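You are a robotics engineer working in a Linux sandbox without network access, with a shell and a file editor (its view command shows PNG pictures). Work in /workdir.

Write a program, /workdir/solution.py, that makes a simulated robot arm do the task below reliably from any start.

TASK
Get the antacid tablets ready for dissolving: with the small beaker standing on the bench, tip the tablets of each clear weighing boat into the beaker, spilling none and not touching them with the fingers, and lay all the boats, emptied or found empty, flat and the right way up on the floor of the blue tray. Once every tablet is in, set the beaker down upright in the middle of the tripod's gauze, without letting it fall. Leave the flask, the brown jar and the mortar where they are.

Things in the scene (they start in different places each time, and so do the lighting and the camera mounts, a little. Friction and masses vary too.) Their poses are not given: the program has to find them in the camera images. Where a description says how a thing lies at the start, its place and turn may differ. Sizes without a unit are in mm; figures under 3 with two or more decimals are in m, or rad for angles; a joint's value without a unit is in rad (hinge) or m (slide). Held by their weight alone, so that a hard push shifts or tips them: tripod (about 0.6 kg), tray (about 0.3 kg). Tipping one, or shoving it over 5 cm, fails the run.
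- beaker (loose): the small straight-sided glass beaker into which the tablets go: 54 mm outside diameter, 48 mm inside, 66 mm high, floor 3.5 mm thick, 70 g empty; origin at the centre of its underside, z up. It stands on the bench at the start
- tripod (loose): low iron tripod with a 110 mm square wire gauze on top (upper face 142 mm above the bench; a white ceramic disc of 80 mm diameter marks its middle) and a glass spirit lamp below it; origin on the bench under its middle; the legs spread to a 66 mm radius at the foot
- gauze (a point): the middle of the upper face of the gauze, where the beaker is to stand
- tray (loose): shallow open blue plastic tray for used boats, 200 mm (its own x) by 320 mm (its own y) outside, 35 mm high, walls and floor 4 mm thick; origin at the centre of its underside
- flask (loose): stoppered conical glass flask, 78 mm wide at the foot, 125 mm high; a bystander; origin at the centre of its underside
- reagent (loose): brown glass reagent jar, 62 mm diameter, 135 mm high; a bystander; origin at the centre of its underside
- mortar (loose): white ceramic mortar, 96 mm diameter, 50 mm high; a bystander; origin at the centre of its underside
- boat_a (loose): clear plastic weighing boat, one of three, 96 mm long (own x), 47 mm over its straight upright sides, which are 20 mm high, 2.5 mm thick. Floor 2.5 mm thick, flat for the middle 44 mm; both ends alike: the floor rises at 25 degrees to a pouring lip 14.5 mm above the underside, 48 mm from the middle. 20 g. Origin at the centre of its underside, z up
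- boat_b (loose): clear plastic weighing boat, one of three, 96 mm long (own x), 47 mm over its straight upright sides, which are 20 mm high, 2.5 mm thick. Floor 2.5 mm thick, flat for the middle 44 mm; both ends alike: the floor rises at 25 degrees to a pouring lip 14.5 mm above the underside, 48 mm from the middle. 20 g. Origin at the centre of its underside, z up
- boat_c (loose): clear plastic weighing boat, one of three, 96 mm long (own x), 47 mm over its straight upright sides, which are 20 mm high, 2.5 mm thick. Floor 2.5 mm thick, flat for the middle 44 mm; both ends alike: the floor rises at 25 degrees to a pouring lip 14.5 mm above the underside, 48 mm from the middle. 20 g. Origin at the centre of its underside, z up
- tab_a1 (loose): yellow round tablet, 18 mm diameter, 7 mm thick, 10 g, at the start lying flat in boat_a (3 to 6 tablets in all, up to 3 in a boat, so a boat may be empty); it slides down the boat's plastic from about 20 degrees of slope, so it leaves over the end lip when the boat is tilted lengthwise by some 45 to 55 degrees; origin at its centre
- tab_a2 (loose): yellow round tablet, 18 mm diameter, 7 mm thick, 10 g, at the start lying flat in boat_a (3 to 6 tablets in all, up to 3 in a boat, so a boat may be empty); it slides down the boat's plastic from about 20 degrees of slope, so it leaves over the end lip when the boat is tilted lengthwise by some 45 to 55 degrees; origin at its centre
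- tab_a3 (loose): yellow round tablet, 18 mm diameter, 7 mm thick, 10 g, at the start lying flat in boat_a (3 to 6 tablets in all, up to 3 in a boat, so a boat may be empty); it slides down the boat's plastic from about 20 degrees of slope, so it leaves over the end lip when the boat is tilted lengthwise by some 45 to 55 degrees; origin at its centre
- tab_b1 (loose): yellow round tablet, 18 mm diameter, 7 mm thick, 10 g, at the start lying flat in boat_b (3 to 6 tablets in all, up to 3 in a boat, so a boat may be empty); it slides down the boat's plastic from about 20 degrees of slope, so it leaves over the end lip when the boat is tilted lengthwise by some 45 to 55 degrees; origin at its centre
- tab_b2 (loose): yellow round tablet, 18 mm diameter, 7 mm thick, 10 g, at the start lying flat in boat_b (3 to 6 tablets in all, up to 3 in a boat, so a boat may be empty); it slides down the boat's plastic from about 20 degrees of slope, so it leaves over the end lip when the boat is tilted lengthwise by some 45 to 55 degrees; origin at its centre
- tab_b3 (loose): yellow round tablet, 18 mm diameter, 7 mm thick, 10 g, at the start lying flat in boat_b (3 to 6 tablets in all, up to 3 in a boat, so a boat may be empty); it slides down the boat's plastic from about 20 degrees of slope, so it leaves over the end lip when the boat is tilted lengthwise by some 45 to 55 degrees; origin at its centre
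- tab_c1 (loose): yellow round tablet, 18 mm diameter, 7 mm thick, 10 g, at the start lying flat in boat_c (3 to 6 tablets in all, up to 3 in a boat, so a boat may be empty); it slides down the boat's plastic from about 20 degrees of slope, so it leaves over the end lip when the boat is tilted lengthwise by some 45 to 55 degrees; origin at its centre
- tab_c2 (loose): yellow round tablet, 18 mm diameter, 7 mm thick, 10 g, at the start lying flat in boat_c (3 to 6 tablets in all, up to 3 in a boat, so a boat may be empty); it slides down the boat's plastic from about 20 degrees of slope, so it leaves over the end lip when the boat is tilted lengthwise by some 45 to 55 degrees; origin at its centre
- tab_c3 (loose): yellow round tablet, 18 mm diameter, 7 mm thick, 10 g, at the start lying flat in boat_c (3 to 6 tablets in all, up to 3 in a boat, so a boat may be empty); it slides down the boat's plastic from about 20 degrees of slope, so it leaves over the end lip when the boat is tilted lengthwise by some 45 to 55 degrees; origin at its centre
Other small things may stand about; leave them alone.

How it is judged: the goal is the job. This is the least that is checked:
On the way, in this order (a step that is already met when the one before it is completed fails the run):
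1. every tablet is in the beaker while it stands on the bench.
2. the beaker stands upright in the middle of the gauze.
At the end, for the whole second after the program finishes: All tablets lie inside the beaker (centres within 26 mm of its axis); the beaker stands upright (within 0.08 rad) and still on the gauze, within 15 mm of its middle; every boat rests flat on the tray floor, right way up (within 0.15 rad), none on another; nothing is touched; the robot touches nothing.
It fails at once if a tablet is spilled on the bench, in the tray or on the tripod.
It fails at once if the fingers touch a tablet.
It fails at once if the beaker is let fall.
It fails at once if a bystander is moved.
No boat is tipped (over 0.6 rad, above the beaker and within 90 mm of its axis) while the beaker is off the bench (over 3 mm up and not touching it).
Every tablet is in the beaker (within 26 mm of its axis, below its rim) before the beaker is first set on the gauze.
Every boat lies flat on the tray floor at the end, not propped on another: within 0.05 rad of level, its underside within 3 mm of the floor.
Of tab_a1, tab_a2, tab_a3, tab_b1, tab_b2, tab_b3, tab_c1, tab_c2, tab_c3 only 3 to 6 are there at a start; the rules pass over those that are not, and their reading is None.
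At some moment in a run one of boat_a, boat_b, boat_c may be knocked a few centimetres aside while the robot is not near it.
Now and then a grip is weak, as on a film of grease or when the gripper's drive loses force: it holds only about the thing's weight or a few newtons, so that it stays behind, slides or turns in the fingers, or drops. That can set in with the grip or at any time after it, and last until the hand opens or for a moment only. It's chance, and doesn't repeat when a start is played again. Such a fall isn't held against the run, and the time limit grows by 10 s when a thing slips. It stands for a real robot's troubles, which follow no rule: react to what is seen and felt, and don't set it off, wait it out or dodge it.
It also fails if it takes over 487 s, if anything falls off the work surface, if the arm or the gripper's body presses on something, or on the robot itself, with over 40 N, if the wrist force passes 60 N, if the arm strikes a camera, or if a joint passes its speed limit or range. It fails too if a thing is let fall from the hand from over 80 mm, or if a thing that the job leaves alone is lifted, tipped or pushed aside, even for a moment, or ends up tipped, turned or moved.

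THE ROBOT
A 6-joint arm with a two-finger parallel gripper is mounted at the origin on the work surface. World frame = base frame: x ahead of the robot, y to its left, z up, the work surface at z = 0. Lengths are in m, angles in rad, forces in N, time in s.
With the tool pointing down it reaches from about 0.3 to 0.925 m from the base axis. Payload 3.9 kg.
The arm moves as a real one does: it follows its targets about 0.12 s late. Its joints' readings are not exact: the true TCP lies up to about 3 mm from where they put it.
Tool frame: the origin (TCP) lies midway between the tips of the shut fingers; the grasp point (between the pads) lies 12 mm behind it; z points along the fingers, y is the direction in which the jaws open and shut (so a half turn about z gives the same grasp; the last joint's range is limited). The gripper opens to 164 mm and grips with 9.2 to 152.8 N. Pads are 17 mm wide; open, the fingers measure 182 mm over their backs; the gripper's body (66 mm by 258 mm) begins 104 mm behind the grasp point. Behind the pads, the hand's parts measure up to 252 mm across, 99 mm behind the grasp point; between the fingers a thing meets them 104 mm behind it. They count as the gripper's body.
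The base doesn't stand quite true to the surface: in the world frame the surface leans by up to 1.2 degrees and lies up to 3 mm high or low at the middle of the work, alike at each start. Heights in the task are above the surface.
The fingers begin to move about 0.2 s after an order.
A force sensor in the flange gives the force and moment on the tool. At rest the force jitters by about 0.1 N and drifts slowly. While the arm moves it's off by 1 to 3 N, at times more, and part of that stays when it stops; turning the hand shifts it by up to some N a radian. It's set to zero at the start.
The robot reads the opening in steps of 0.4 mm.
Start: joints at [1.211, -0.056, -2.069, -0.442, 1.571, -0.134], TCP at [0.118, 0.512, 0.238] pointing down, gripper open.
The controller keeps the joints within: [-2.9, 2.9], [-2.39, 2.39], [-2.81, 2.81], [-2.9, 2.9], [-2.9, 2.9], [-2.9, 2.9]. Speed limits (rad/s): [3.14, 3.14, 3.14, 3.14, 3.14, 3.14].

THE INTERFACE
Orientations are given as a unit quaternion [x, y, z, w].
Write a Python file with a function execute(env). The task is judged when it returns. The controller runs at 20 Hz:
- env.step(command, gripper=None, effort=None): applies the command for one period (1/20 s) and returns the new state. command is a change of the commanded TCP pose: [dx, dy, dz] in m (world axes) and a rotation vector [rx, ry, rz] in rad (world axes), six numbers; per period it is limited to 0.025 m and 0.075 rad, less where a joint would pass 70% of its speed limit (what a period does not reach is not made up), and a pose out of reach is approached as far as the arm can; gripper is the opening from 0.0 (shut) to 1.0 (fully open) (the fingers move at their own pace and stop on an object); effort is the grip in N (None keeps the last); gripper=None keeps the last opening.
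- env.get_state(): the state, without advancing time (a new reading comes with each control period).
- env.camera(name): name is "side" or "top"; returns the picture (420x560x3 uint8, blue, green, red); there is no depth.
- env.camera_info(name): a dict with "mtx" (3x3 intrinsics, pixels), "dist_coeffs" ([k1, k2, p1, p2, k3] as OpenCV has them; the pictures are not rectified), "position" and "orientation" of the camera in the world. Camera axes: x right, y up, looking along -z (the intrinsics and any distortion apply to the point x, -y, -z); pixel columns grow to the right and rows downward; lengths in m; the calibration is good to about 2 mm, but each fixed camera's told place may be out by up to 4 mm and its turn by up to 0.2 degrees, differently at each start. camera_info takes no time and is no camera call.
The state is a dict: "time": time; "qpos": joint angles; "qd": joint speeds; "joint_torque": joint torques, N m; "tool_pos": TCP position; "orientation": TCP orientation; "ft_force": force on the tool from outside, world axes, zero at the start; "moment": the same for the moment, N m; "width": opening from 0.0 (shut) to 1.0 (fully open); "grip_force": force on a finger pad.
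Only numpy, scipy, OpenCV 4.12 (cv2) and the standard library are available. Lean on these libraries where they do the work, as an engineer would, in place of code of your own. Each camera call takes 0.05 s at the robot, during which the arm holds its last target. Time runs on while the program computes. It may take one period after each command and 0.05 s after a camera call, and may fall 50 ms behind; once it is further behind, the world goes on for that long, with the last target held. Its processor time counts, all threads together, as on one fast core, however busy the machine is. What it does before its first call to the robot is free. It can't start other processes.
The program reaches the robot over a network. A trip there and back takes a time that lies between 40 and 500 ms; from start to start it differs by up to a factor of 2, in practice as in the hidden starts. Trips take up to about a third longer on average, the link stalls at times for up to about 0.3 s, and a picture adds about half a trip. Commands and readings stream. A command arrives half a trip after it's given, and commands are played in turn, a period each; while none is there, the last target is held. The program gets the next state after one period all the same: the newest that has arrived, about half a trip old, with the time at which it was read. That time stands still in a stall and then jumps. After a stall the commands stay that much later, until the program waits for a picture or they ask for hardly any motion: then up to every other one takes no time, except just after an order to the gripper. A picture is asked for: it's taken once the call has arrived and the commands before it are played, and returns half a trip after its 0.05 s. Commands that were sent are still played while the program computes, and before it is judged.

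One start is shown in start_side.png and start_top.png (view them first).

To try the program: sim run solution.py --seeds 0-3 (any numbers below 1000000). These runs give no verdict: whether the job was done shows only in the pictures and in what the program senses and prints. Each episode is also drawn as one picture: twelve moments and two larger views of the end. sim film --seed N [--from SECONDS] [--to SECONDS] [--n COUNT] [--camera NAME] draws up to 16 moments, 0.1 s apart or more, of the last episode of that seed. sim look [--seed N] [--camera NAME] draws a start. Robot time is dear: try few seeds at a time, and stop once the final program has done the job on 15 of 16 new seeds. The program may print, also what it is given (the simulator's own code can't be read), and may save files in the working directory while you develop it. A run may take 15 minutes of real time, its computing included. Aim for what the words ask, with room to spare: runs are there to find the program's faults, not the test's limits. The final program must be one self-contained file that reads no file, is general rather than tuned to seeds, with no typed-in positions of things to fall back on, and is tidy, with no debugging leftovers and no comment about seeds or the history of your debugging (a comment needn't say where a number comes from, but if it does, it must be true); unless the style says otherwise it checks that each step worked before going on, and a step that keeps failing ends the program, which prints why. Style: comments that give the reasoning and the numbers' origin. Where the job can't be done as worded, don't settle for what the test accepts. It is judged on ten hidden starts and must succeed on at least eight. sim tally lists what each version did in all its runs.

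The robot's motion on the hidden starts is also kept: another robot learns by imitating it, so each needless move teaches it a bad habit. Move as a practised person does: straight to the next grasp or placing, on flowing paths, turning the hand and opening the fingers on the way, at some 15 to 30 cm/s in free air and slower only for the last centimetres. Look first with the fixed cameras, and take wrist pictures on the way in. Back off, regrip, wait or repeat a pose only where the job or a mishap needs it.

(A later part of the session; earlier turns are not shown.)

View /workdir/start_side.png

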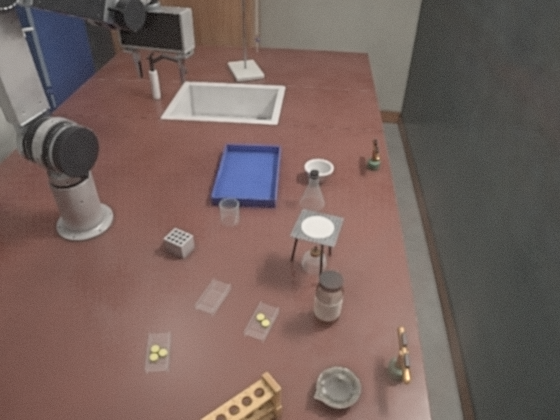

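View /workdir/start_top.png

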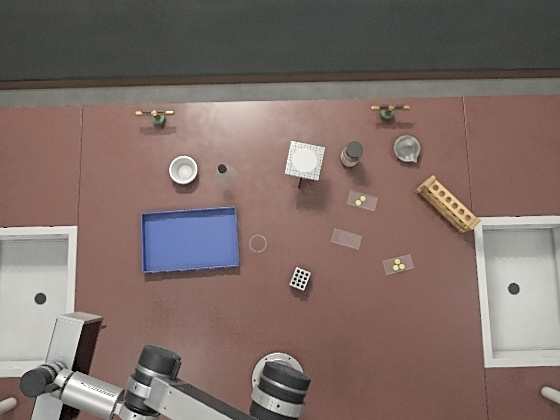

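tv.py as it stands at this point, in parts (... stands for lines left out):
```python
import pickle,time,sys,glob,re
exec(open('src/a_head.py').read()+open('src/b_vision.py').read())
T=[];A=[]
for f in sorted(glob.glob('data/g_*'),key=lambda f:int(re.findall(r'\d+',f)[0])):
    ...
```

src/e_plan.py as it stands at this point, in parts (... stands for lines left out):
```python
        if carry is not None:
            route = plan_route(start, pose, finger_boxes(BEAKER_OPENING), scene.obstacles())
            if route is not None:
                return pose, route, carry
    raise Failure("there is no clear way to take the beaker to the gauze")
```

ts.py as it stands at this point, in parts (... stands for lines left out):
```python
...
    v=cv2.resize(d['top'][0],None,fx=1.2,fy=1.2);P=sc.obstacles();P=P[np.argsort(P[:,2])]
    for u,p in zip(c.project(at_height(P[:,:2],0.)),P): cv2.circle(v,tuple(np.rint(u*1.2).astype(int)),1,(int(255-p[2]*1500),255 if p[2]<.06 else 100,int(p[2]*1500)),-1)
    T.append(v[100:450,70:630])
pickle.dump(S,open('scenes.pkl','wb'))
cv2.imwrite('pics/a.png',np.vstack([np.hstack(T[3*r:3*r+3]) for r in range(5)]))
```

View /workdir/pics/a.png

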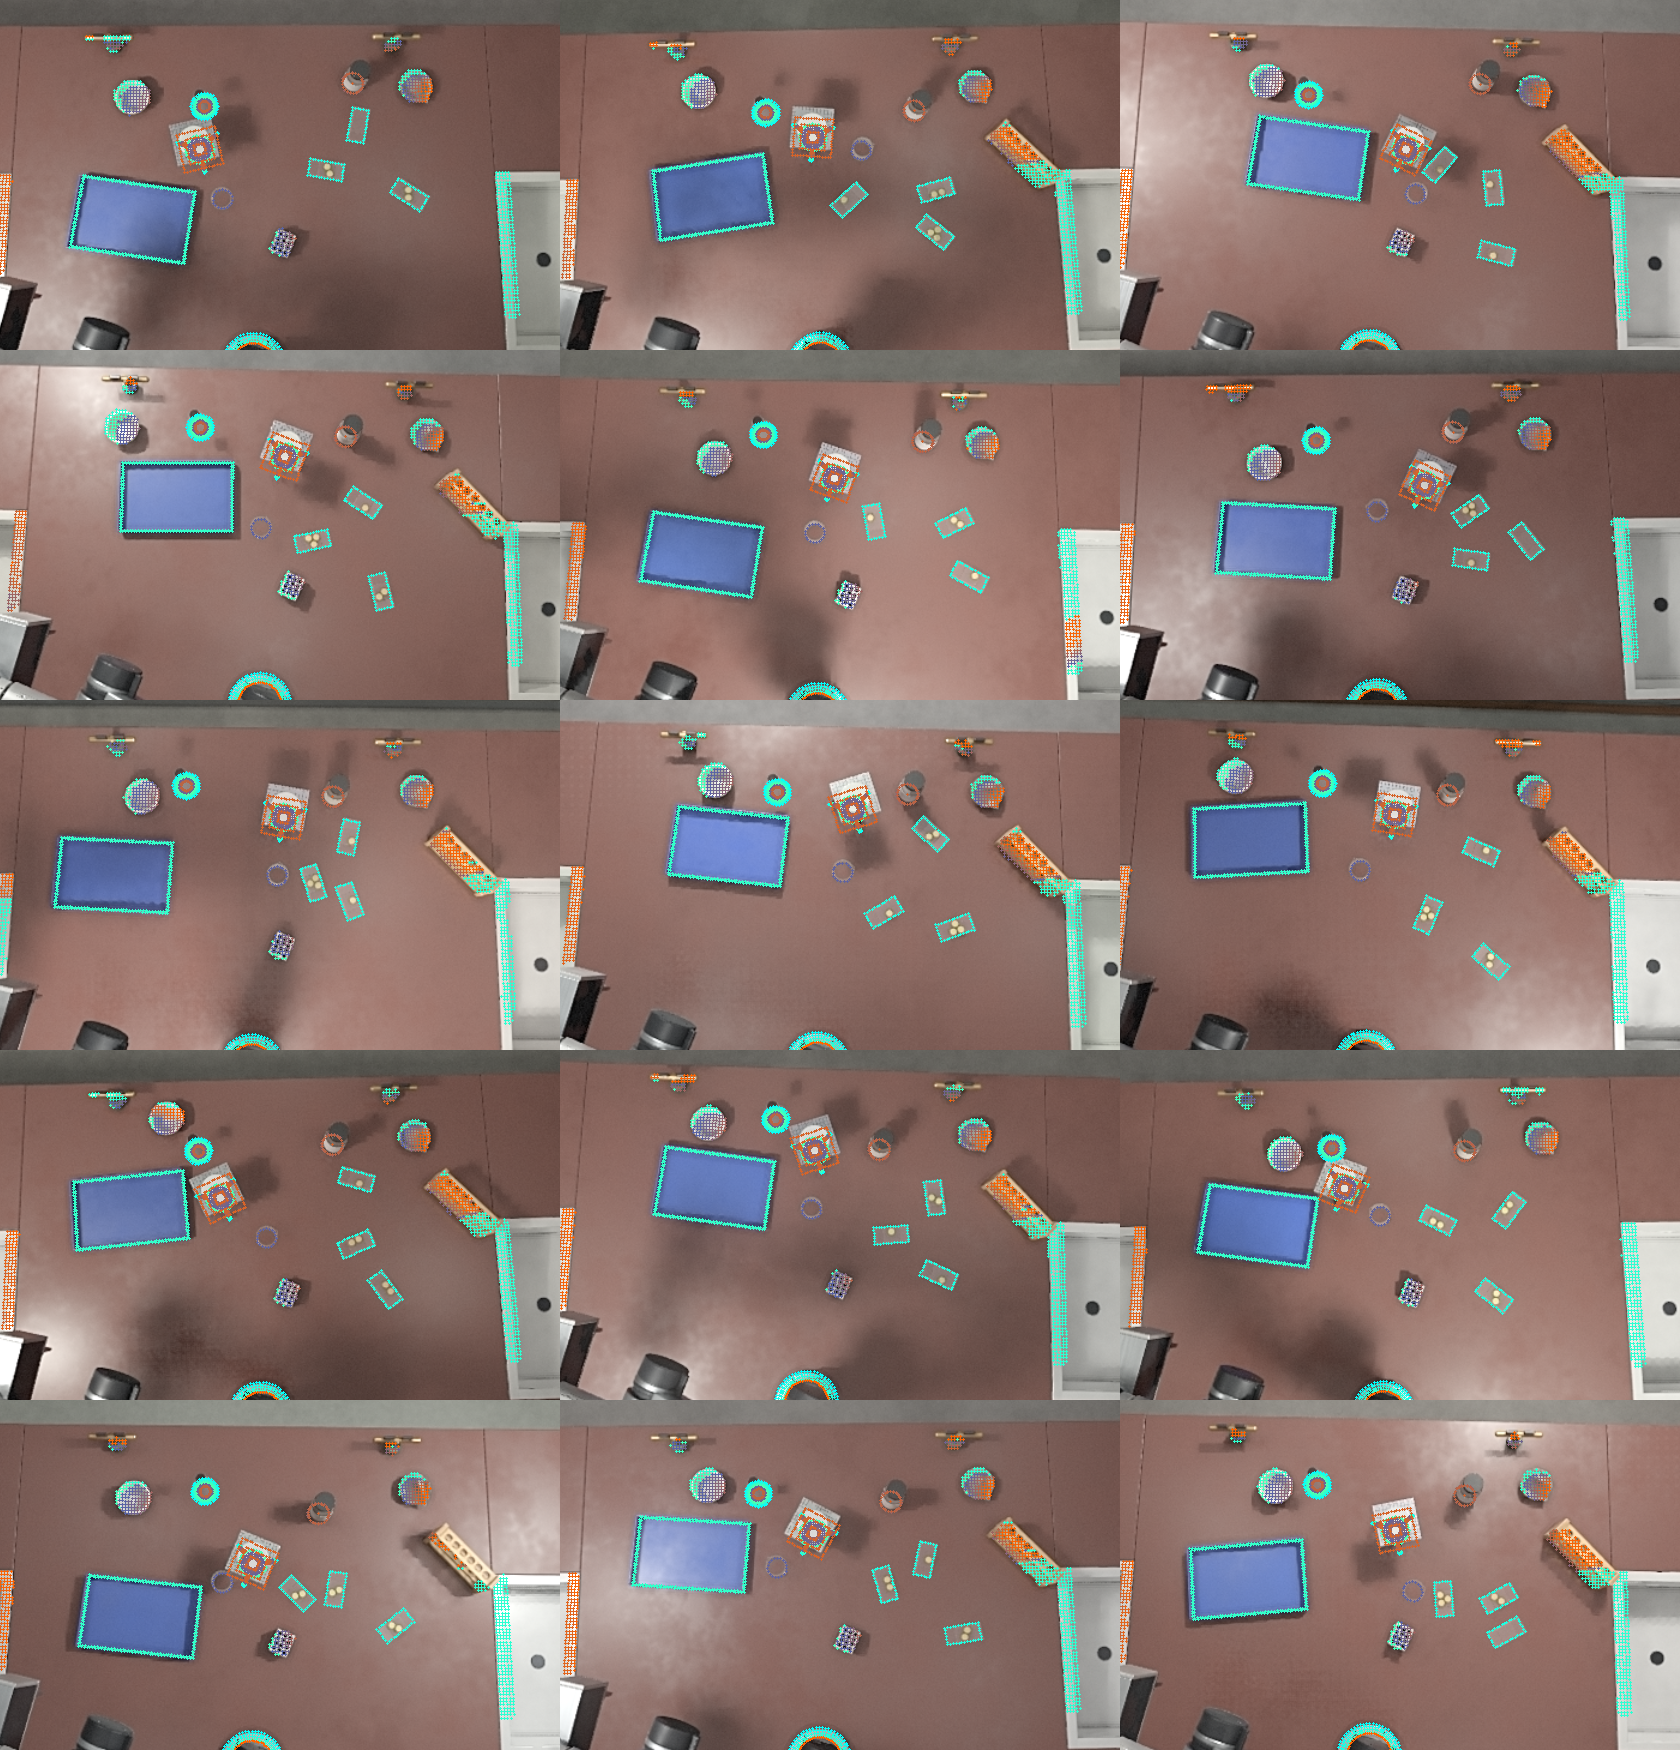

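```bash
cd /workdir; python3 - <<'E'
s=open('src/b_vision.py').read()
s=s.replace("weakest - 2 * np.abs(red - green)","weakest - 3.5 * np.abs(red - green)")
s=s.replace('''def edge_contrast''','''def yellowness(image):
    """Green above blue, less the little of it that comes with the bench's red."""
    blue, green, red = cv2.split(cv2.GaussianBlur(image, (0, 0), 0.7))
    return np.nan_to_num(green - blue - 0.2 * np.maximum(red - green, 0))


def edge_contrast''')
s=s.replace('''    blue, green, red = cv2.split(cv2.GaussianBlur(image, (0, 0), 0.7))
    # Green above blue; the red bench has a little of that too, which is taken off.
    yellow = camera.sample(green - blue - 0.2 * np.maximum(red - green, 0), at_height(spots, z))
''','''    yellow = camera.sample(yellowness(image), at_height(spots, z))
''').replace("    if peak < 11:","    if peak < 14:  # tablets measure 22 to 60, anything else on the bench under 8")
s=s.replace("    wood = image[..., 1] - image[..., 0] > 0.2 * image[..., 1] + 2\n","").replace("| wood)","| (yellowness(image) > 12))")
s=s.replace("    solid[:, :2] = True\n","    solid |= side.project(columns)[..., 1] > len(side_image) - 1  # out of the picture\n    solid[:, :2] = True\n")
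s=s.replace("np.pad(slope / (np.hypot(*slope) + scale),","np.pad(np.nan_to_num(slope / (np.hypot(*slope) + scale)),\n                  ")
a=s.index("    pose, _ = maximise(lambda p: np.tanh(contrast");b=s.index("def find_tray")
s=s[:a]+'''    pose, _ = maximise(lambda p: np.nansum(np.tanh(contrast(p) / scale)) / len(points),
                       pose, [0.002, 0.002, 0.05])
    found = np.tanh(contrast(pose) / (scale / 4))
    found = found[~np.isnan(found)]
    if len(found) < 0.6 * len(points):
        return pose, 0.0
    parts = [part.mean() for part in np.array_split(found, 10)]
    return pose, (np.mean(parts) + np.min(parts)) / 2


'''+s[b:]
s=s.replace("np.abs(patch - np.median(patch)) < 55","np.abs(patch - np.nanmedian(patch)) < 55")
s=s.replace("    yellow = camera.sample(image[..., 1] - image[..., 0], spots) > 18\n","    yellow = camera.sample(yellowness(image), spots) > 10\n")
s=s.replace("    score = np.tanh((ring - np.maximum(inner, outer)) / 7).mean(0)\n","""    score = np.nan_to_num(np.tanh((ring - np.maximum(inner, outer)) / 7), nan=0.3).mean(0)
    on_bench = on_circle(camera.sample(redness(image), spots) > 0.04, 0.036).mean(0) > 0.6
    score[~on_bench] = -1
""")
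s=s.replace("def fit_beaker(camera, image, xy, floor=0.0)","def fit_beaker(camera, image, xy)").replace("floor + BEAKER_HEIGHT","BEAKER_HEIGHT").replace("0.0255 * ring, floor + z)","0.0255 * ring, z)").replace("def find_beaker(camera, image, floor=0.0, near=None)","def find_beaker(camera, image, near=None)").replace("floor + 0.65 * BEAKER","0.65 * BEAKER").replace("MAP_XY[cell], floor)","MAP_XY[cell])")
open('src/b_vision.py','w').write(s)
s=open('src/d_scene.py').read()
s=s.replace('''        self.beaker = find_beaker(top, top_image)
''','''        bench_image = self.without_gauze(top_image)
        self.beaker = find_beaker(top, bench_image)
''').replace("find_boats(top, top_image, self.tray))[:3]","find_boats(top, bench_image, self.tray))[:3]")
s=s.replace('''    def tall_things''','''    def without_gauze(self, image):
        """A top picture with the gauze blanked (NaN), as it may hide an edge of a thing."""
        corners = self.gauze.xy + turn(outline(np.full(2, GAUZE_HALF), 1)[0], self.gauze.yaw)
        pixels = np.rint(self.top.project(at_height(corners, GAUZE_HEIGHT))).astype(np.int32)
        return cv2.fillConvexPoly(image.copy(), cv2.convexHull(pixels), (np.nan,) * 3)

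    def tall_things''')
open('src/d_scene.py','w').write(s)
E
cat > src/f_run.py <<'E'

# ---------------------------------------------------------------- moving

# Either grip holds its load some ten times over, yet lets it slide before a
# touchdown could press hard: the arm is stiff (30 N/mm) and reports 0.5 s late.
BOAT_FORCE, BEAKER_FORCE = 14.0, 16.0


class Robot:
    """Streams hand poses to the arm and watches the grip."""

    def __init__(self, env):
        self.env = env
        self.state = env.get_state()
        self.position = np.array(self.state["tool_pos"])
        self.rotation = Rotation.from_quat(self.state["orientation"])
        x_axis = (BENCH_TURN.inv() * self.rotation).apply([1, 0, 0])
        self.pose = np.r_[BENCH_TURN.inv().apply(self.position - BENCH_ORIGIN),
                          np.arctan2(x_axis[1], x_axis[0]), 0.0]
        # The hand starts square to the base, not the bench; that is eased out.
        self.trim = (self.rotation * self.world(self.pose)[1].inv()).as_rotvec()
        self.velocity = np.zeros(5)
        self.opening = FULL_OPENING
        self.held_width = None
        self.letting_go = None

    @staticmethod
    def world(pose):
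        return (BENCH_TURN.apply(pose[:3]) + BENCH_ORIGIN,
                BENCH_TURN * Rotation.from_matrix(tool_axes(pose[None])[0]))

    @property
    def width(self):
        return self.state["width"] * FULL_OPENING

    def picture(self, name):
        image = self.env.camera(name).astype(np.float32)
        self.state = self.env.get_state()
        return image

    def step(self, pose=None, opening=None, force=None):
        pose = self.pose if pose is None else pose
        self.trim *= 0.85
        position, rotation = self.world(pose)
        rotation = Rotation.from_rotvec(self.trim) * rotation
        command = np.r_[position - self.position, (rotation * self.rotation.inv()).as_rotvec()]
        if opening is not None:
            self.opening = opening
            opening /= FULL_OPENING
        self.state = self.env.step(command, gripper=opening, effort=force)
        self.velocity = pose - self.pose
        self.pose, self.position, self.rotation = pose, position, rotation

    def wait(self, seconds, until=lambda: False):
        for _ in range(round(seconds / PERIOD)):
            if until():
                return True
            self.step()
        return until()

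    def check_grip(self):
        """Fingers that lose their load snap shut."""
        if self.held_width and self.width < self.held_width - 0.006:
            for _ in range(4):
                self.step(self.pose + 0.6 * self.velocity)
            self.held_width = None
            raise Mishap("the load slipped out of the fingers")

    def follow(self, path, opening=None):
        """Move along timed poses, setting the opening once clear of where the hand was."""
        if self.letting_go and not self.wait(2.0, lambda: self.width > self.letting_go):
            raise Failure("the fingers do not open")
        self.letting_go = None
        path = blended(path)
        for index, pose in enumerate(path):
            clear = np.linalg.norm(pose[:3] - path[0, :3]) > 0.05 or index >= len(path) // 2
            self.step(pose, opening if clear and opening != self.opening else None)
            self.check_grip()

    def grasp(self, width, force):
        """Shut the fingers on a thing of a known width."""
        self.step(opening=0.0, force=force)
        readings = []

        def stopped():
            if not readings or self.state["time"] > readings[-1][0]:
                readings.append((self.state["time"], self.width))
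            recent = [w for _, w in readings[-3:]]
            return len(recent) == 3 and np.ptp(recent) < 0.0005 and self.width < width + 0.006

        self.wait(2.5, stopped)
        print(f"  grasp t={self.state['time']:.1f} w={self.width*1e3:.1f} F={self.state['grip_force']:.1f}")
        if abs(self.width - width) > 0.006:
            raise Mishap(f"the fingers shut to {self.width * 1000:.0f} mm, not {width * 1000:.0f}")
        self.held_width = self.width

    def release(self, opening):
        """Order the fingers open; the next move waits for it, so planning can go on meanwhile."""
        self.held_width, self.letting_go = None, opening - 0.012
        self.step(opening=opening)

    def touch_down(self, travel):
        """Creep down until the load presses on its support, or by travel at most."""
        readings = []
        for _ in range(round(travel / 0.00015)):
            self.step(moved(self.pose, [0, 0, -0.00015]))
            readings.append(self.state["ft_force"][2])
            if readings[-1] > np.median(readings) + 3:
                break
        print('  touch', len(readings), np.round(readings[-6:], 1))


# ---------------------------------------------------------------- the job

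class Job:
    MOST_MISHAPS = 6

    def __init__(self, env):
        self.robot = robot = Robot(env)
        cameras = [Camera(env.camera_info(name)) for name in ("top", "side")]
        self.scene = Scene(cameras[0], robot.picture("top"), cameras[1], robot.picture("side"),
                           robot.pose)

    def run(self):
        for _ in range(self.MOST_MISHAPS + 1):
            try:
                while not all(boat.done for boat in self.scene.boats):
                    self.do_a_boat()
                self.do_the_beaker()
                return
            except Mishap as mishap:
                print(f"{self.robot.state['time']:.0f} s: {mishap}; looking again")
                self.survey()
        raise Failure("too many steps went wrong")

    def route(self, goal, boxes, obstacles, **shape):
        path = plan_route(self.robot.pose, goal, boxes, obstacles, **shape)
        if path is None:
            raise Failure(f"there is no clear way to {goal[:3].round(2)}")
        return path

    def fingers(self):
        return finger_boxes(self.robot.opening)

    def look(self, boxes):
        """Take a top picture and bring the scene up to date with it."""
        scene, pose = self.scene, self.robot.pose
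        image = scene.without_gauze(self.robot.picture("top"))
        SAVE('top', image, pose)
        scene.update(image, pose, boxes)
        return image

    def survey(self):
        """After a mishap: draw the empty hand aside until the top camera finds everything."""
        robot, scene = self.robot, self.scene
        if robot.width < 0.03:
            robot.step(opening=max(robot.width, 0.0))
        else:
            robot.release(max(robot.width + 0.012, RELEASE_OPENING))
        spots = np.vstack([b.points(0.05, 0.04) for b in scene.boats + scene.lost if not b.done]
                          + [at_height(scene.beaker + 0.1 * circle(8), 0.0)])
        if scene.last_held is not None:
            spots = np.vstack([spots, at_height(scene.last_held + 0.1 * circle(8), 0.0)])
        bearings = np.radians(np.arange(-80, 81, 10))
        poses = np.array([[*0.47 * heading(b), 0.2, np.clip(robot.pose[3], b - 2.5, b + 2.5), 0]
                          for b in bearings])
        poses = poses[np.argsort(np.linalg.norm(poses[:, :2] - robot.pose[:2], axis=1))]
        best = poses[np.argsort(~in_view(scene.top, poses, spots), kind="stable")]
        for pose in [best[0], *poses[np.argsort(poses[:, 1])[[-1, 0]]]]:
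            path = plan_route(robot.pose, pose, self.fingers(), scene.obstacles(), arrive=0)
            if path is None:  # hemmed in, going by the old picture; straight back is the way it came
                back = moved(robot.pose, -0.12 * tool_axes(robot.pose[None])[0, :, 2])
                path = timed([robot.pose, back, moved(back, [0, 0, 0.1]), pose], 0.2)
            robot.follow(path, RELEASE_OPENING)
            image = self.look(self.fingers())
            if scene.update_beaker(image, robot.pose, self.fingers()) and len(scene.boats) == 3:
                return
        raise Failure("a boat or the beaker is no longer to be seen standing on the bench or tray")

    def choose_boat(self):
        """The nearest boat that can be taken, and the plan for it."""
        pose = self.robot.pose
        waiting = [boat for boat in self.scene.boats if not boat.done]
        for boat in sorted(waiting, key=lambda b: np.linalg.norm(b.xy - self.scene.beaker)):
            plan = plan_boat(self.scene, boat, pose)
            if plan:
                return boat, *plan
        raise Failure("there is no room for the hand at any of the remaining boats")

    def approach(self, boat, path, opening):
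        """Go in to a boat, stopping as late as a camera can still tell if it was knocked aside.

        Returns whether it is still there, in which case the fingers are round it.
        """
        robot, scene = self.robot, self.scene
        fingers = finger_boxes(opening)
        to_go = np.linalg.norm(path[:, :3] - path[-1, :3], axis=1)
        by_top = in_view(scene.top, path, boat.points(0.03, 0.006), fingers) & (to_go > 0.045)
        by_top = np.flatnonzero(by_top)[-1] if by_top.any() else 0
        stop = by_top
        if boat.loaded and to_go[by_top] > 0.15:  # the side camera sees tablets well, boats badly
            patch = at_height(boat.load + 0.03 * circle(8), boat.floor + TABLET_SEEN)
            by_side = in_view(scene.side, path, patch, fingers) & (to_go > 0.045)
            stop = max([by_top, *np.flatnonzero(by_side & (to_go < 0.12))])
        robot.follow(path[:stop + 1], opening)
        before = boat.xy
        print(f"  look at {to_go[stop]:.2f} m", 'top' if stop == by_top else 'side')
        if stop == by_top:
            self.look(fingers)
            if len(scene.boats) < 3:
                raise Mishap("a boat is not where it was")
            if boat not in scene.boats or np.linalg.norm(boat.xy - before) > 0.003:
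                print(f"{robot.state['time']:.0f} s: the boat has moved; heading for its new place")
                return False
        else:
            seen = scene.tablets_in_side(robot.picture("side"), at_height(boat.load, patch[0, 2]))
            print('  side check', None if seen is None else ((seen - boat.load) * 1e3).round(1))
            if seen is None or np.linalg.norm(seen - boat.load) > 0.007:
                raise Mishap("a boat is not where it was")
        robot.follow(path[stop:], opening)
        return True

    def do_a_boat(self):
        robot, scene = self.robot, self.scene
        boat, grip, pose, path, pour_yaw = self.choose_boat()
        print(f"t={robot.state['time']:.1f} boat {boat.xy.round(3)} loaded={boat.loaded} {grip} yaw {pose[3]:.2f} pour {pour_yaw:.2f}")
        if not self.approach(boat, path, grip.opening):
            return
        robot.grasp(2 * BOAT_HALF[1], BOAT_FORCE)
        scene.pick(boat)
        if boat.loaded:
            tail = self.pour(boat, grip, pose, pour_yaw)
        else:
            tail = robot.pose[None]
        self.lay_in_tray(boat, grip, pose, tail)

    def load_error(self, boat, grip, grasp_pose):
        """How far the cameras see the held tablets from where the arm's readings put them."""
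        robot, scene = self.robot, self.scene
        in_boat = at_height(boat.load - boat.xy, TABLET_SEEN) @ grip.boat_axes(grasp_pose[3])
        expected = grip.carried(robot.pose, in_boat)
        # Each camera gives a line of sight; the weak third term settles what they leave open.
        weights, pull = 0.03 * np.diag([1.0, 1.0, 3.0]), np.zeros(3)
        for camera in cameras_on_load(scene, grip, boat, robot.pose):
            if camera is scene.top:
                image = self.look(grip.boxes())
                seen = find_yellow(camera, image, expected[:2], robot.pose[3], (0.03, 0.03), expected[2])
                scene.update_beaker(image, robot.pose, grip.boxes())
            else:
                image = robot.picture("side")
                SAVE('side', image, robot.pose)
                seen = scene.tablets_in_side(image, expected)
            robot.check_grip()
            print('  load', 'top' if camera is scene.top else 'side', None if seen is None else ((seen - expected[:2]) * 1e3).round(1))
            if seen is None:
                return None
            sight = unit(expected - camera.position)
            across = np.eye(3) - np.outer(sight, sight)
            weights, pull = weights + across, pull + across @ at_height(seen - expected[:2], 0.0)
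        return np.linalg.solve(weights, pull)

    def put_back(self, boat, grip, grasp_pose, why):
        """Stand a badly held boat where it came from, to be taken afresh."""
        goal = moved(grasp_pose, [0, 0, 0.001])
        self.robot.follow(self.route(goal, grip.boxes(), self.scene.obstacles()))
        self.robot.release(grip.opening)
        self.scene.put(boat)
        raise Mishap(why)

    def pour(self, boat, grip, grasp_pose, yaw):
        """Carry a boat to the beaker and tip it; returns the poses that level it again."""
        robot, scene = self.robot, self.scene
        ready = pour_pose(grip, scene.beaker, yaw, 0.0)
        robot.follow(self.route(ready, grip.boxes(), scene.obstacles(), arrive=0))
        robot.wait(0.15)  # the arm runs 0.12 s behind
        error = self.load_error(boat, grip, grasp_pose)
        print('  error', None if error is None else (error * 1e3).round(1))
        # Camera and arm agree to about 4 mm; much more means that the boat has slid or turned.
        if error is None or np.linalg.norm(error[:2]) > 0.01 or abs(error[2]) > 0.006:
            self.put_back(boat, grip, grasp_pose, "the boat has shifted in the fingers")
        poses = moved(pour_poses(grip, scene.beaker, yaw), -np.r_[error[:2], min(error[2], 0)])
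        rates = np.r_[[1.6 * POUR_RATE] * 2, [POUR_RATE] * (len(poses) - 3)]
        robot.follow(timed([robot.pose, *poses[1:]], 0.15, rates))
        robot.wait(0.25)  # the last tablet's slide
        return timed(poses[:1:-1], 0.2)

    def lay_in_tray(self, boat, grip, grasp_pose, lead_in):
        """Follow lead_in, then carry the boat to a free place in the tray and let it go."""
        robot, scene = self.robot, self.scene
        boxes = grip.boxes()
        leave = 0.0 if boat.loaded else 0.04
        for _, goal in plan_places(scene, grip, boat, lead_in[-1])[:6]:
            path = plan_route(lead_in[-1], goal, boxes, scene.obstacles(), leave=leave)
            if path is not None:
                break
        else:
            raise Failure("there is no clear way to a free place in the tray")
        path = np.vstack([lead_in[:-1], path])
        if boat.loaded:  # stop just above the place, to see that the boat is empty
            stop = np.flatnonzero(path[:, 2] > goal[2] + 0.035)[-1]
            robot.follow(path[:stop + 1])
            path = path[stop:]
            image = self.look(boxes)
            middle = grip.carried(robot.pose, (0, 0, TABLET_SEEN))
            if find_yellow(scene.top, image, middle[:2], robot.pose[3], BOAT_HALF, middle[2]) is not None:
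                self.put_back(boat, grip, grasp_pose, "tablets have stayed in the boat")
            if clearance(goal[None], boxes, scene.obstacles())[0] < LEAST_GAP:
                return self.lay_in_tray(replace(boat, load=None), grip, grasp_pose, robot.pose[None])
        robot.follow(path)
        robot.release(RELEASE_OPENING)
        scene.put(Boat(grip.carried(goal, (0, 0, 0))[:2], goal[3], TRAY_WALL))

    def do_the_beaker(self):
        robot, scene = self.robot, self.scene
        pose, path, carry, boxes = plan_beaker(scene, robot.pose)
        print(f"t={robot.state['time']:.1f} beaker {pose.round(2)}")
        # On the way, one picture must show the last boat in the tray and the beaker too.
        fingers = finger_boxes(BEAKER_OPENING)
        stop = self.last_look(path, fingers)
        robot.follow(path[:stop + 1], BEAKER_OPENING)
        before = scene.beaker
        image = self.look(fingers)
        if len(scene.boats) < 3 or not scene.update_beaker(image, robot.pose, fingers):
            raise Mishap("a boat or the beaker is not where it was")
        if not all(boat.done for boat in scene.boats) or np.linalg.norm(scene.beaker - before) > 0.003:
            raise Mishap("a boat or the beaker has moved")
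        robot.follow(path[stop:], BEAKER_OPENING)
        robot.grasp(2 * BEAKER_RADIUS, BEAKER_FORCE)
        robot.follow(carry)
        robot.touch_down(0.006)
        robot.release(BEAKER_OPENING)
        robot.follow(timed([robot.pose, moved(robot.pose, [0, 0, 0.09])], 0.2))
        self.confirm_on_gauze()

    def last_look(self, path, fingers):
        scene = self.scene
        high = np.linalg.norm(path[:, :3] - path[-1, :3], axis=1) > 0.045
        things = [b.points(0.03, 0.005) for b in scene.boats] + [scene.beaker_outline()]
        score = sum(in_view(scene.top, path, points, fingers) * 1 for points in things) * high
        print('  last look', score.max(), [bool(in_view(scene.top, path[np.flatnonzero(score == score.max())[-1]][None], p, fingers)[0]) for p in things])
        return np.flatnonzero(score == score.max())[-1]

    def confirm_on_gauze(self):
        scene = self.scene
        middle = at_height(scene.gauze.xy, GAUZE_HEIGHT + 0.012)
        image = self.robot.picture("side")
        SAVE('side', image, self.robot.pose)
        seen = scene.tablets_in_side(image, middle)
        print('  on gauze', None if seen is None else ((seen - middle[:2]) * 1e3).round(1))
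        if seen is None:
            raise Mishap("the beaker's tablets are not to be seen on the gauze")


def execute(env):
    try:
        Job(env).run()
        print("Done: the tablets are in the beaker, the beaker on the gauze, the boats in the tray.")
    except Failure as failure:
        print(f"Stopped: {failure}.")


def SAVE(*a): pass
E
python3 - <<'E'
s=open('/workdir/src/d_scene.py').read()
a=s.index("    def update(self");b=s.index("    def update_beaker")
s=s[:a]+'''    def pick(self, boat):
        self.boats.remove(boat)
        self.in_hand = 1

    def put(self, boat):
        self.boats.append(boat)
        self.in_hand = 0

    def update(self, image, arm_pose, boxes):
        """Re-find the boats in view, and search for any that have gone from their places."""
        def visible(boat):
            return in_view(self.top, arm_pose[None], boat.points(0.03, 0.004), boxes)[0]

        for boat in list(filter(visible, self.boats)):
            found = fit_boat(self.top, image, np.r_[boat.xy, boat.yaw], self.tray)
            print('   refit', boat.xy.round(2), found and (((found.xy - boat.xy) * 1e3).round(1), round(float(found.quality), 2), found.loaded))
            if found and found.quality > 0.75 * boat.quality:
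                vars(boat).update(vars(found))
            else:
                self.boats.remove(boat)
                self.lost.append(boat)
        if len(self.boats) + self.in_hand < 3:
            others = [b for b in self.free_standing(find_boats(self.top, image, self.tray))
                      if visible(b) and all(np.linalg.norm(b.xy - k.xy) > 0.04 for k in self.boats)]
            self.boats += others[:3 - self.in_hand - len(self.boats)]
        if len(self.boats) + self.in_hand == 3:
            self.lost = []

'''+s[b:]
s=s.replace("        self.top, self.side = top, side\n","        self.top, self.side = top, side\n        self.in_hand = 0\n        self.lost = []  # boats as last seen, which have since gone from there\n")
s=s.replace("for b in self.boats if b is not without]","for b in self.boats + self.lost if b is not without]")
open('/workdir/src/d_scene.py','w').write(s)
s=open('/workdir/src/f_run.py').read()
s=s.replace('''        if scene.last_held is not None:
            spots = np.vstack([spots, at_height(scene.last_held + 0.1 * circle(8), 0.0)])
''','''        if scene.in_hand:  # it fell somewhere along the last half second's way
            spots = np.vstack([spots, at_height(robot.pose[:2] + 0.15 * circle(12), 0.0)])
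            scene.in_hand = 0
''')
s=s.replace("return pose, route, carry","return pose, route, carry").replace("pose, path, carry, boxes = plan_beaker","pose, path, carry = plan_beaker")
open('/workdir/src/f_run.py','w').write(s)
E
python3 ts.py | cut -c1-90,200-
cat > tp.py <<'E'
"""Offline dry run of the planner on stored scenes."""
import pickle,time,sys,glob,re
exec(''.join(open(f).read() for f in sorted(glob.glob('src/[a-f]_*.py'))))
np.set_printoptions(suppress=True,linewidth=200,precision=2)
START=np.r_[BENCH_TURN.inv().apply(np.array([.1174,.5113,.238])-BENCH_ORIGIN),1.345,0]
def mk(cls,v):
    o=cls.__new__(cls);vars(o).update(v);return o
def scene(v):
    return mk(Scene,dict(v,top=mk(Camera,v['top']),side=mk(Camera,v['side']),boats=[mk(Boat,b) for b in v['boats']],tray=mk(Placed,v['tray']),gauze=mk(Placed,v['gauze'])))
def dry(k,sc):
    pose=START;out=[]
    try:
      while not all(b.done for b in sc.boats):
        t=time.process_time()
        j=mk(Job,dict(scene=sc,robot=mk(Robot,dict(pose=pose))))
        boat,grip,g,path,yaw=j.choose_boat();t1=time.process_time()-t;sc.pick(boat);P=[path];t=time.process_time();cams=''
        fing=finger_boxes(grip.opening);gap=clearance(g[None],fing,sc.obstacles())[0]
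        lead=g
        if boat.loaded:
            r=pour_pose(grip,sc.beaker,yaw,0.);p=plan_route(g,r,grip.boxes(),sc.obstacles(),arrive=0)
            if p is None: raise Failure('carry')
            P.append(p);cams=''.join('T' if c is sc.top else 'S' for c in cameras_on_load(sc,grip,boat,r));lead=pour_poses(grip,sc.beaker,yaw)[2]
        for _,goal in plan_places(sc,grip,boat,lead)[:6]:
            p=plan_route(lead,goal,grip.boxes(),sc.obstacles(),leave=0. if boat.loaded else .04)
            if p is not None:break
        else: raise Failure('tray')
        P.append(p);sc.put(Boat(grip.carried(goal,(0,0,0))[:2],goal[3],TRAY_WALL));pose=goal
        dq=max(np.abs(np.diff(solve_arm(blended(p))[0],axis=0)).max() for p in P)
        out.append(f"[l{np.degrees(grip.lean):.0f} s{grip.shift*1e3:.0f} g{gap*1e3:.0f} {cams:2} y{g[3]:.1f}>{yaw:.1f}>{goal[3]:.1f} z{max(p[:,2].max() for p in P[1:]):.2f} T{sum(map(len,P))/20:.1f} c{t1:.1f}+{time.process_time()-t:.1f} dq{dq:.2f}]")
      t=time.process_time();g,a,b=plan_beaker(sc,pose)[:3];out.append(f"B{g[3:]} c{time.process_time()-t:.1f}")
    except Failure as e: out.append('FAIL '+str(e))
    return k+' '+' '.join(out)
S=pickle.load(open('scenes.pkl','rb'))
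def one(k): return dry(k,scene(S[k]))
if __name__=='__main__':
    import multiprocessing as mp
    for r in mp.Pool(4).imap(one,sys.argv[1:] or list(S)): print(r)
E
OMP_NUM_THREADS=1 OPENBLAS_NUM_THREADS=1 python3 tp.py
```

```text
00 1.6s 8154 [1.0, 1.0, 1.0, 0.6600000262260437] [(2, 2), (2, 39), (2, 39), (2, 3), (1, 35
01 1.3s 11033 [1.0, 1.0, 1.0, 0.8299999833106995, 0.4000000059604645] [(3, 37), (3, 40), (
data/g_02.pkl only 2 of the three boats are in the top picture [(np.float32(1.0), np.floatloat64(0.6)), (np.float32(0.32), np.float64(0.53)), (np.float32(0.73), np.float64(0.27)), (np.float32(0.61), np.float64(0.93)), (np.float32(0.77), np.float64(0.0)), (np.float32(0.41), np.float64(0.0))]
03 1.3s 10539 [1.0, 1.0, 1.0, 0.6700000166893005, 0.47999998927116394] [(1, 36), (1, 38), 
04 1.4s 8915 [1.0, 1.0, 1.0, 0.7699999809265137, 0.44999998807907104, 0.20999999344348907]
05 1.3s 9052 [1.0, 1.0, 1.0, 0.800000011920929, 0.7099999785423279, 0.5600000023841858] [(]
06 1.3s 9893 [1.0, 1.0, 1.0, 0.8799999952316284, 0.23000000417232513] [(2, 36), (3, 37), (
07 1.5s 10610 [1.0, 1.0, 1.0, 0.49000000953674316] [(0, 43), (0, 38), (0, 38), (-1, 47), (
08 1.3s 10858 [1.0, 1.0, 1.0, 0.800000011920929, 0.47999998927116394, 0.3799999952316284] 
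09 1.2s 10883 [1.0, 1.0, 1.0, 0.5, 0.36000001430511475] [(3, 34), (2, 32), (3, 33), (2, 35
10 1.3s 11403 [1.0, 1.0, 1.0, 0.8799999952316284, 0.44999998807907104] [(1, 35), (1, 41), 
11 1.3s 8242 [1.0, 1.0, 1.0, 0.12999999523162842] [(3, 49), (3, 49), (3, 47), (2, 54), (2,
12 1.0s 10863 [1.0, 1.0, 1.0, 0.7099999785423279, 0.6600000262260437, 0.47999998927116394]0.75]]
13 1.3s 11120 [1.0, 1.0, 1.0, 0.6000000238418579, 0.5600000023841858, 0.38999998569488525]0.87]]
14 1.3s 10784 [1.0, 1.0, 1.0, 0.8600000143051147, 0.8500000238418579, 0.5899999737739563, [[0.99, 0.87, 0.76]]
15 1.3s 9795 [1.0, 1.0, 0.9399999976158142, 0.7200000286102295, 0.49000000953674316, 0.4197]]
100 1.3s 7809 [1.0, 1.0, 1.0, 0.75, 0.3700000047683716, 0.30000001192092896] [(2, 40), (2,
101 1.3s 8394 [1.0, 1.0, 1.0, 0.8199999928474426, 0.6899999976158142, 0.5] [(2, 41), (1, 4
102 1.4s 8105 [1.0, 1.0, 0.9700000286102295, 0.6700000166893005, 0.6200000047683716, 0.4608.516  -1.632   0.   ] [[0.99, 0.85, 0.78]]
103 1.6s 9076 [1.0, 1.0, 1.0, 0.8600000143051147] [(4, 42), (3, 4), (4, 4), (3, 5), (1, 2)
104 1.6s 7648 [1.0, 1.0, 0.9900000095367432, 0.8999999761581421, 0.6000000238418579, 0.469.073 24.786  0.   ] [[1.0, 0.89, 0.88]]
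105 1.5s 7188 [1.0, 1.0, 1.0, 0.8299999833106995, 0.4399999976158142] [(2, 38), (2, 39), (
106 1.4s 9032 [1.0, 1.0, 1.0, 0.7200000286102295, 0.5899999737739563] [(0, 33), (0, 36), (
107 1.5s 8840 [1.0, 1.0, 1.0, 0.7699999809265137] [(0, 41), (0, 41), (0, 39), (1, 3), (1, 
108 1.4s 7097 [1.0, 1.0, 1.0, 0.10999999940395355] [(-1, 39), (-1, 0), (-1, 39), (1, 1), (
109 1.4s 6877 [1.0, 1.0, 1.0, 0.7900000214576721, 0.3700000047683716] [(2, 44), (2, 44), (
110 1.4s 6637 [1.0, 0.9800000190734863, 0.9399999976158142, 0.7599999904632568, 0.579999986), (0, 1)] [-20.142  18.743   0.   ] [[0.99, 0.84, 0.83]]
111 1.5s 8166 [1.0, 1.0, 1.0, 0.8299999833106995, 0.550000011920929, 0.5, 0.370000004768370.91]]
112 1.4s 6925 [1.0, 1.0, 1.0, 0.5199999809265137, 0.49000000953674316] [(2, 40), (2, 41), 
113 1.6s 7708 [1.0, 1.0, 1.0, 0.6700000166893005, 0.4699999988079071, 0.3100000023841858] 
114 1.5s 8961 [1.0, 1.0, 1.0, 0.6499999761581421, 0.550000011920929] [(2, 43), (2, 44), (2
115 1.5s 8918 [1.0, 1.0, 1.0, 0.8600000143051147] [(2, 40), (2, 39), (2, 34), (2, 6), (0, 
116 1.5s 6602 [1.0, 1.0, 1.0, 0.800000011920929, 0.5, 0.28999999165534973] [(1, 37), (1, 3
117 1.4s 7477 [1.0, 1.0, 1.0, 0.6700000166893005, 0.49000000953674316, 0.4900000095367431667]]
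118 1.0s 8591 [1.0, 1.0, 1.0, 0.8199999928474426] [(1, 31), (1, 1), (1, 33), (1, 3), (1, 2
119 1.3s 8407 [1.0, 1.0, 1.0, 0.8199999928474426] [(1, 42), (1, 43), (0, 39), (-2, 1), (1,
120 1.3s 9623 [1.0, 1.0, 1.0, 0.75] [(2, 3), (2, 34), (3, 38), (2, 4), (1, 1), (0, 1)] [0.
121 1.3s 7540 [1.0, 1.0, 1.0, 0.4399999976158142, 0.3700000047683716, 0.36000001430511475]
122 1.3s 9561 [1.0, 1.0, 1.0, 0.5299999713897705, 0.23999999463558197] [(2, 35), (2, 31), 
123 0.9s 8425 [1.0, 1.0, 1.0, 0.8999999761581421, 0.4000000059604645, 0.23000000417232513]
124 1.0s 8274 [1.0, 0.9900000095367432, 0.9399999976158142, 0.8399999737739563, 0.61000001 [[0.98, 0.98, 0.97]]
125 1.4s 6884 [1.0, 1.0, 1.0, 0.800000011920929, 0.3400000035762787, 0.30000001192092896] 
126 1.6s 9601 [1.0, 1.0, 1.0, 0.3100000023841858] [(3, 34), (3, 32), (3, 33), (0, 1), (1, 
127 1.8s 7878 [1.0, 1.0, 1.0, 0.5600000023841858, 0.5400000214576721, 0.5099999904632568] 
128 1.6s 9676 [1.0, 1.0, 1.0, 0.7599999904632568, 0.6200000047683716] [(3, 40), (3, 38), (
129 1.3s 9157 [1.0, 1.0, 1.0, 0.8199999928474426, 0.3799999952316284] [(1, 35), (1, 37), (
00 [l35 s0 g40 TS y1.4>1.6>1.4 z0.10 T6.8 c0.8+0.3 dq0.04] [l0 s0 g40    y-0.2>-0.2>-0.1 z0.10 T6.5 c0.4+0.1 dq0.04] [l35 s0 g40 TS y1.0>1.6>1.4 z0.10 T7.4 c0.7+0.2 dq0.06] B[1.05 0.  ] c0.2
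01 [l12 s0 g22 S  y-0.9>-0.5>0.1 z0.10 T6.0 c1.4+0.4 dq0.06] [l35 s0 g37 T  y-1.3>-1.3>-1.4 z0.15 T6.5 c0.9+0.5 dq0.06] [l35 s0 g40 TS y-2.3>-2.9>-1.4 z0.13 T7.0 c0.8+0.4 dq0.10] B[-1.83  0.  ] c4.2
03 [l35 s0 g40 T  y1.8>1.8>1.6 z0.13 T6.2 c0.8+0.4 dq0.06] [l24 s0 g28 TS y1.0>1.0>0.0 z0.10 T5.8 c0.8+0.3 dq0.06] [l43 s0 g40 TS y0.2>0.0>0.0 z0.14 T7.0 c1.2+0.5 dq0.04] B[0. 0.] c0.2
04 FAIL carry
05 FAIL carry
06 [l24 s0 g15 TS y0.3>1.0>1.5 z0.10 T6.8 c0.7+0.3 dq0.03] [l35 s0 g38 TS y0.4>1.3>1.5 z0.10 T6.3 c0.8+0.3 dq0.03] [l12 s0 g6 S  y-0.2>-0.3>-0.0 z0.10 T7.0 c0.9+0.3 dq0.04] B[0. 0.] c0.3
07 [l24 s0 g40 T  y2.1>2.1>1.5 z0.14 T6.7 c0.6+0.4 dq0.07] FAIL there is no room for the hand at any of the remaining boats
08 [l35 s0 g40 T  y-0.4>-1.3>-1.5 z0.13 T7.0 c0.7+0.4 dq0.05] [l24 s0 g34 TS y-2.0>-1.8>-1.5 z0.10 T6.3 c0.8+0.3 dq0.03] [l35 s0 g40 TS y-2.3>-1.6>-1.5 z0.10 T7.3 c0.6+0.3 dq0.06] B[-1.31  0.  ] c0.2
09 [l35 s0 g40 TS y1.9>1.8>1.7 z0.10 T7.8 c1.4+0.3 dq0.10] [l35 s0 g40 TS y0.6>1.6>1.7 z0.10 T7.4 c7.6+0.6 dq0.04] FAIL there is no room for the hand at any of the remaining boats
10 [l24 s0 g35 TS y1.7>1.6>1.5 z0.10 T6.8 c0.7+0.3 dq0.07] [l35 s0 g40 TS y0.1>-0.8>-0.1 z0.10 T6.3 c0.8+0.4 dq0.07] [l35 s0 g40 TS y1.2>1.6>1.5 z0.10 T6.7 c0.7+0.2 dq0.09] B[0.79 0.  ] c0.2
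11 [l35 s0 g40 T  y1.1>1.0>1.4 z0.13 T6.8 c0.7+0.4 dq0.04] [l35 s0 g40 T  y-0.7>-0.8>-0.1 z0.15 T7.7 c0.8+0.8 dq0.06] [l35 s0 g40 T  y0.9>0.8>-0.1 z0.22 T7.6 c0.7+0.7 dq0.09] B[0.79 0.  ] c0.3
12 [l24 s0 g25 T  y-0.2>1.0>1.5 z0.22 T11.2 c3.3+2.3 dq0.10] FAIL carry
13 [l24 s0 g34 TS y0.3>1.6>1.5 z0.10 T6.8 c0.7+0.3 dq0.04] FAIL carry
14 [l35 s0 g12 TS y0.1>1.3>1.7 z0.10 T7.3 c0.7+0.3 dq0.04] [l35 s0 g24 TS y2.1>1.8>1.7 z0.10 T6.8 c0.8+0.4 dq0.06] [l0 s0 g40    y-1.1>-1.1>-1.5 z0.10 T7.2 c0.3+0.2 dq0.04] B[-2.09  0.  ] c0.2
15 [l24 s0 g40 TS y-0.3>-1.0>-1.7 z0.10 T6.7 c1.2+0.3 dq0.08] FAIL there is no room for the hand at any of the remaining boats
100 [l24 s0 g29    y2.5>2.5>3.0 z0.10 T5.7 c0.3+0.2 dq0.08] FAIL carry
101 [l35 s0 g40 T  y0.7>1.0>1.6 z0.13 T7.2 c0.9+0.3 dq0.07] [l35 s0 g40 TS y1.1>1.6>1.6 z0.10 T6.2 c0.7+0.2 dq0.04] [l35 s0 g40 TS y0.7>1.6>1.6 z0.10 T6.9 c0.8+0.2 dq0.03] B[1.83 0.  ] c0.2
102 [l35 s0 g29 TS y-0.6>1.0>1.5 z0.10 T7.8 c0.6+0.3 dq0.04] [l35 s0 g40 TS y0.9>1.0>1.5 z0.10 T7.0 c0.8+0.4 dq0.04] FAIL there is no room for the hand at any of the remaining boats
103 [l24 s0 g28 TS y0.7>1.3>1.7 z0.10 T6.3 c0.6+0.2 dq0.03] [l0 s0 g40    y0.5>0.5>0.1 z0.10 T6.5 c0.4+0.1 dq0.03] FAIL there is no room for the hand at any of the remaining boats
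104 [l35 s0 g40 TS y-0.2>1.6>1.5 z0.10 T7.7 c0.7+0.2 dq0.04] [l35 s0 g40 T  y-0.4>-1.3>-1.7 z0.14 T7.3 c0.8+0.3 dq0.10] [l35 s0 g40 TS y0.2>-0.5>-0.1 z0.10 T7.7 c0.6+0.3 dq0.11] B[0. 0.] c0.2
105 [l35 s0 g40 T  y1.4>1.3>1.6 z0.13 T6.7 c0.5+0.3 dq0.05] [l35 s0 g39 TS y0.1>1.3>1.6 z0.10 T5.7 c0.8+0.2 dq0.05] [l0 s0 g40    y-0.5>-0.5>-0.0 z0.10 T7.7 c0.7+0.1 dq0.04] B[0. 0.] c0.2
106 [l24 s0 g20 TS y-0.1>1.3>1.6 z0.10 T6.2 c0.7+0.3 dq0.04] [l35 s0 g40 T  y1.1>1.0>0.0 z0.14 T6.0 c0.9+0.4 dq0.10] [l35 s0 g40 T  y-1.2>-1.6>1.6 z0.14 T8.8 c0.7+0.8 dq0.05] B[0. 0.] c0.5
107 FAIL tray
108 [l35 s0 g40 T  y-0.9>-2.1>-1.6 z0.13 T7.8 c0.8+0.3 dq0.07] [l35 s0 g40 T  y-2.6>-2.1>-1.6 z0.14 T6.9 c1.4+0.3 dq0.05] [l0 s0 g40    y0.2>0.2>-0.1 z0.10 T7.8 c0.6+0.2 dq0.06] B[-0.26  0.  ] c0.3
109 [l43 s0 g40 TS y1.2>2.1>1.5 z0.15 T8.9 c1.2+0.6 dq0.06] [l0 s0 g19 S  y-0.5>-1.0>-0.1 z0.22 T8.4 c1.3+0.6 dq0.07] [l0 s0 g40 S  y-1.0>-1.0>-0.1 z0.15 T10.3 c1.4+0.6 dq0.08] B[0. 0.] c0.3
110 [l35 s0 g40 T  y2.1>1.3>1.6 z0.15 T7.3 c0.7+0.6 dq0.08] [l24 s0 g40 TS y1.8>1.8>1.6 z0.19 T7.5 c7.0+0.9 dq0.07] [l35 s0 g40 T  y-1.6>-1.8>-1.6 z0.14 T7.7 c3.0+0.5 dq0.04] B[-1.31  0.  ] c0.2
111 [l35 s0 g30 T  y1.5>1.3>1.6 z0.13 T6.5 c0.7+0.3 dq0.05] [l35 s0 g40 T  y1.6>1.3>1.6 z0.14 T6.2 c2.5+0.4 dq0.05] [l35 s0 g40 TS y-0.3>1.6>1.6 z0.15 T7.3 c4.7+0.5 dq0.06] B[1.83 0.  ] c0.2
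112 [l0 s0 g22    y0.6>0.6>-0.1 z0.10 T6.5 c0.4+0.2 dq0.05] [l35 s0 g15 TS y-1.2>-1.3>-1.7 z0.10 T6.5 c1.0+0.2 dq0.05] FAIL there is no room for the hand at any of the remaining boats
113 [l35 s0 g40 T  y2.0>2.1>1.6 z0.13 T6.2 c0.6+0.3 dq0.06] [l43 s0 g22 T  y1.8>1.8>1.6 z0.14 T6.6 c0.7+0.3 dq0.11] [l12 s0 g40    y1.9>1.9>1.6 z0.10 T6.9 c0.4+0.4 dq0.11] B[2.09 0.  ] c0.2
114 [l35 s0 g27 TS y1.1>1.3>1.6 z0.10 T6.3 c0.7+0.2 dq0.03] [l35 s0 g40 TS y-0.6>-1.6>-1.5 z0.10 T5.9 c0.7+0.4 dq0.10] [l35 s0 g24 TS y-0.8>-1.6>-1.5 z0.10 T6.0 c0.7+0.3 dq0.09] B[-1.57  0.  ] c0.2
115 [l35 s0 g40 T  y0.9>0.8>0.1 z0.14 T6.7 c0.7+0.4 dq0.08] [l35 s0 g40 T  y-1.3>-1.3>-1.4 z0.14 T5.1 c0.5+0.3 dq0.11] [l35 s0 g40 T  y-0.4>-1.0>-1.4 z0.14 T6.3 c0.8+0.3 dq0.07] B[-1.31  0.  ] c0.2
116 [l50 s0 g22 T  y-0.5>-0.5>0.2 z0.15 T7.2 c0.7+0.5 dq0.05] [l35 s0 g40 TS y0.2>1.0>1.7 z0.10 T5.8 c1.3+0.2 dq0.03] [l35 s0 g40 TS y-1.0>-1.6>-1.4 z0.10 T7.2 c0.9+0.3 dq0.10] B[-1.31  0.  ] c0.2
117 [l24 s0 g25 TS y1.4>1.3>1.5 z0.14 T8.0 c0.8+1.1 dq0.05] FAIL carry
118 FAIL carry
119 [l12 s0 g24 S  y0.9>1.0>1.5 z0.10 T6.2 c0.7+0.2 dq0.05] [l35 s0 g40 TS y-0.1>-1.0>-0.1 z0.10 T6.1 c0.7+0.3 dq0.11] [l35 s0 g40 T  y-1.0>-1.0>-0.1 z0.14 T6.7 c0.8+0.3 dq0.06] B[0. 0.] c0.2
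120 [l35 s0 g40 T  y-0.6>-0.8>-1.5 z0.13 T7.0 c0.7+0.3 dq0.06] [l0 s0 g40    y0.7>0.7>0.1 z0.10 T5.2 c0.4+0.2 dq0.10] [l35 s0 g40 TS y0.3>1.3>1.6 z0.10 T6.0 c1.0+0.3 dq0.05] B[1.05 0.  ] c0.3
121 [l35 s0 g14 TS y1.4>1.6>1.6 z0.10 T7.0 c0.6+0.2 dq0.10] [l35 s0 g40 T  y-1.0>-1.0>0.0 z0.14 T6.8 c0.9+0.6 dq0.04] [l35 s0 g16 TS y1.6>1.6>1.6 z0.10 T6.5 c1.0+0.4 dq0.08] B[1.31 0.  ] c0.3
122 [l12 s0 g23    y0.2>0.2>-0.1 z0.10 T6.6 c0.9+0.7 dq0.04] [l35 s0 g25 TS y-0.0>-1.3>-1.6 z0.10 T5.8 c1.2+0.5 dq0.10] [l35 s0 g40 TS y-3.2>-1.6>-1.6 z0.10 T7.0 c2.5+0.4 dq0.04] B[-1.57  0.  ] c0.3
123 [l43 s0 g20 TS y-0.9>1.3>1.5 z0.22 T10.6 c1.4+1.4 dq0.06] [l12 s0 g27    y1.7>1.3>1.5 z0.22 T9.3 c3.1+1.6 dq0.07] [l0 s0 g40    y-0.7>-0.7>-0.1 z0.10 T5.0 c0.2+0.1 dq0.05] B[0. 0.] c0.4
124 FAIL carry
125 [l35 s0 g40 TS y0.9>0.3>-0.1 z0.22 T7.8 c1.0+1.9 dq0.10] [l35 s0 g26 S  y-0.1>0.0>-0.1 z0.22 T7.8 c2.3+3.3 dq0.08] [l35 s0 g40 TS y-0.1>0.3>-0.1 z0.22 T8.7 c1.1+1.7 dq0.06] FAIL there is no clear way to take the beaker to the gauze
126 [l35 s0 g16 TS y1.2>1.3>1.7 z0.10 T7.0 c1.1+0.3 dq0.04] [l35 s0 g40 TS y0.1>1.0>0.2 z0.10 T6.1 c1.0+0.4 dq0.07] FAIL there is no room for the hand at any of the remaining boats
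127 [l35 s0 g40 TS y-0.1>1.6>1.7 z0.10 T7.3 c0.8+0.2 dq0.04] [l35 s0 g37 TS y1.0>1.6>1.7 z0.10 T6.9 c0.7+0.3 dq0.04] [l35 s0 g29 T  y1.5>1.6>1.7 z0.13 T7.5 c1.0+0.3 dq0.05] B[1.31 0.  ] c0.2
128 [l35 s0 g16 TS y1.0>1.6>1.6 z0.10 T5.8 c0.9+0.4 dq0.03] [l35 s0 g40 TS y0.5>-0.3>-0.0 z0.10 T6.5 c1.0+0.5 dq0.07] [l35 s0 g40 TS y-0.3>-0.3>-1.6 z0.10 T7.2 c1.2+0.4 dq0.09] B[-1.57  0.  ] c0.2
129 [l35 s0 g15 TS y1.4>1.6>1.7 z0.10 T5.7 c0.5+0.3 dq0.05] [l0 s0 g40    y-0.8>-0.8>0.1 z0.06 T5.8 c0.2+0.1 dq0.04] [l35 s0 g40 T  y-1.2>-1.6>-1.4 z0.14 T6.8 c1.9+0.3 dq0.05] B[-1.05  0.  ] c0.2
```

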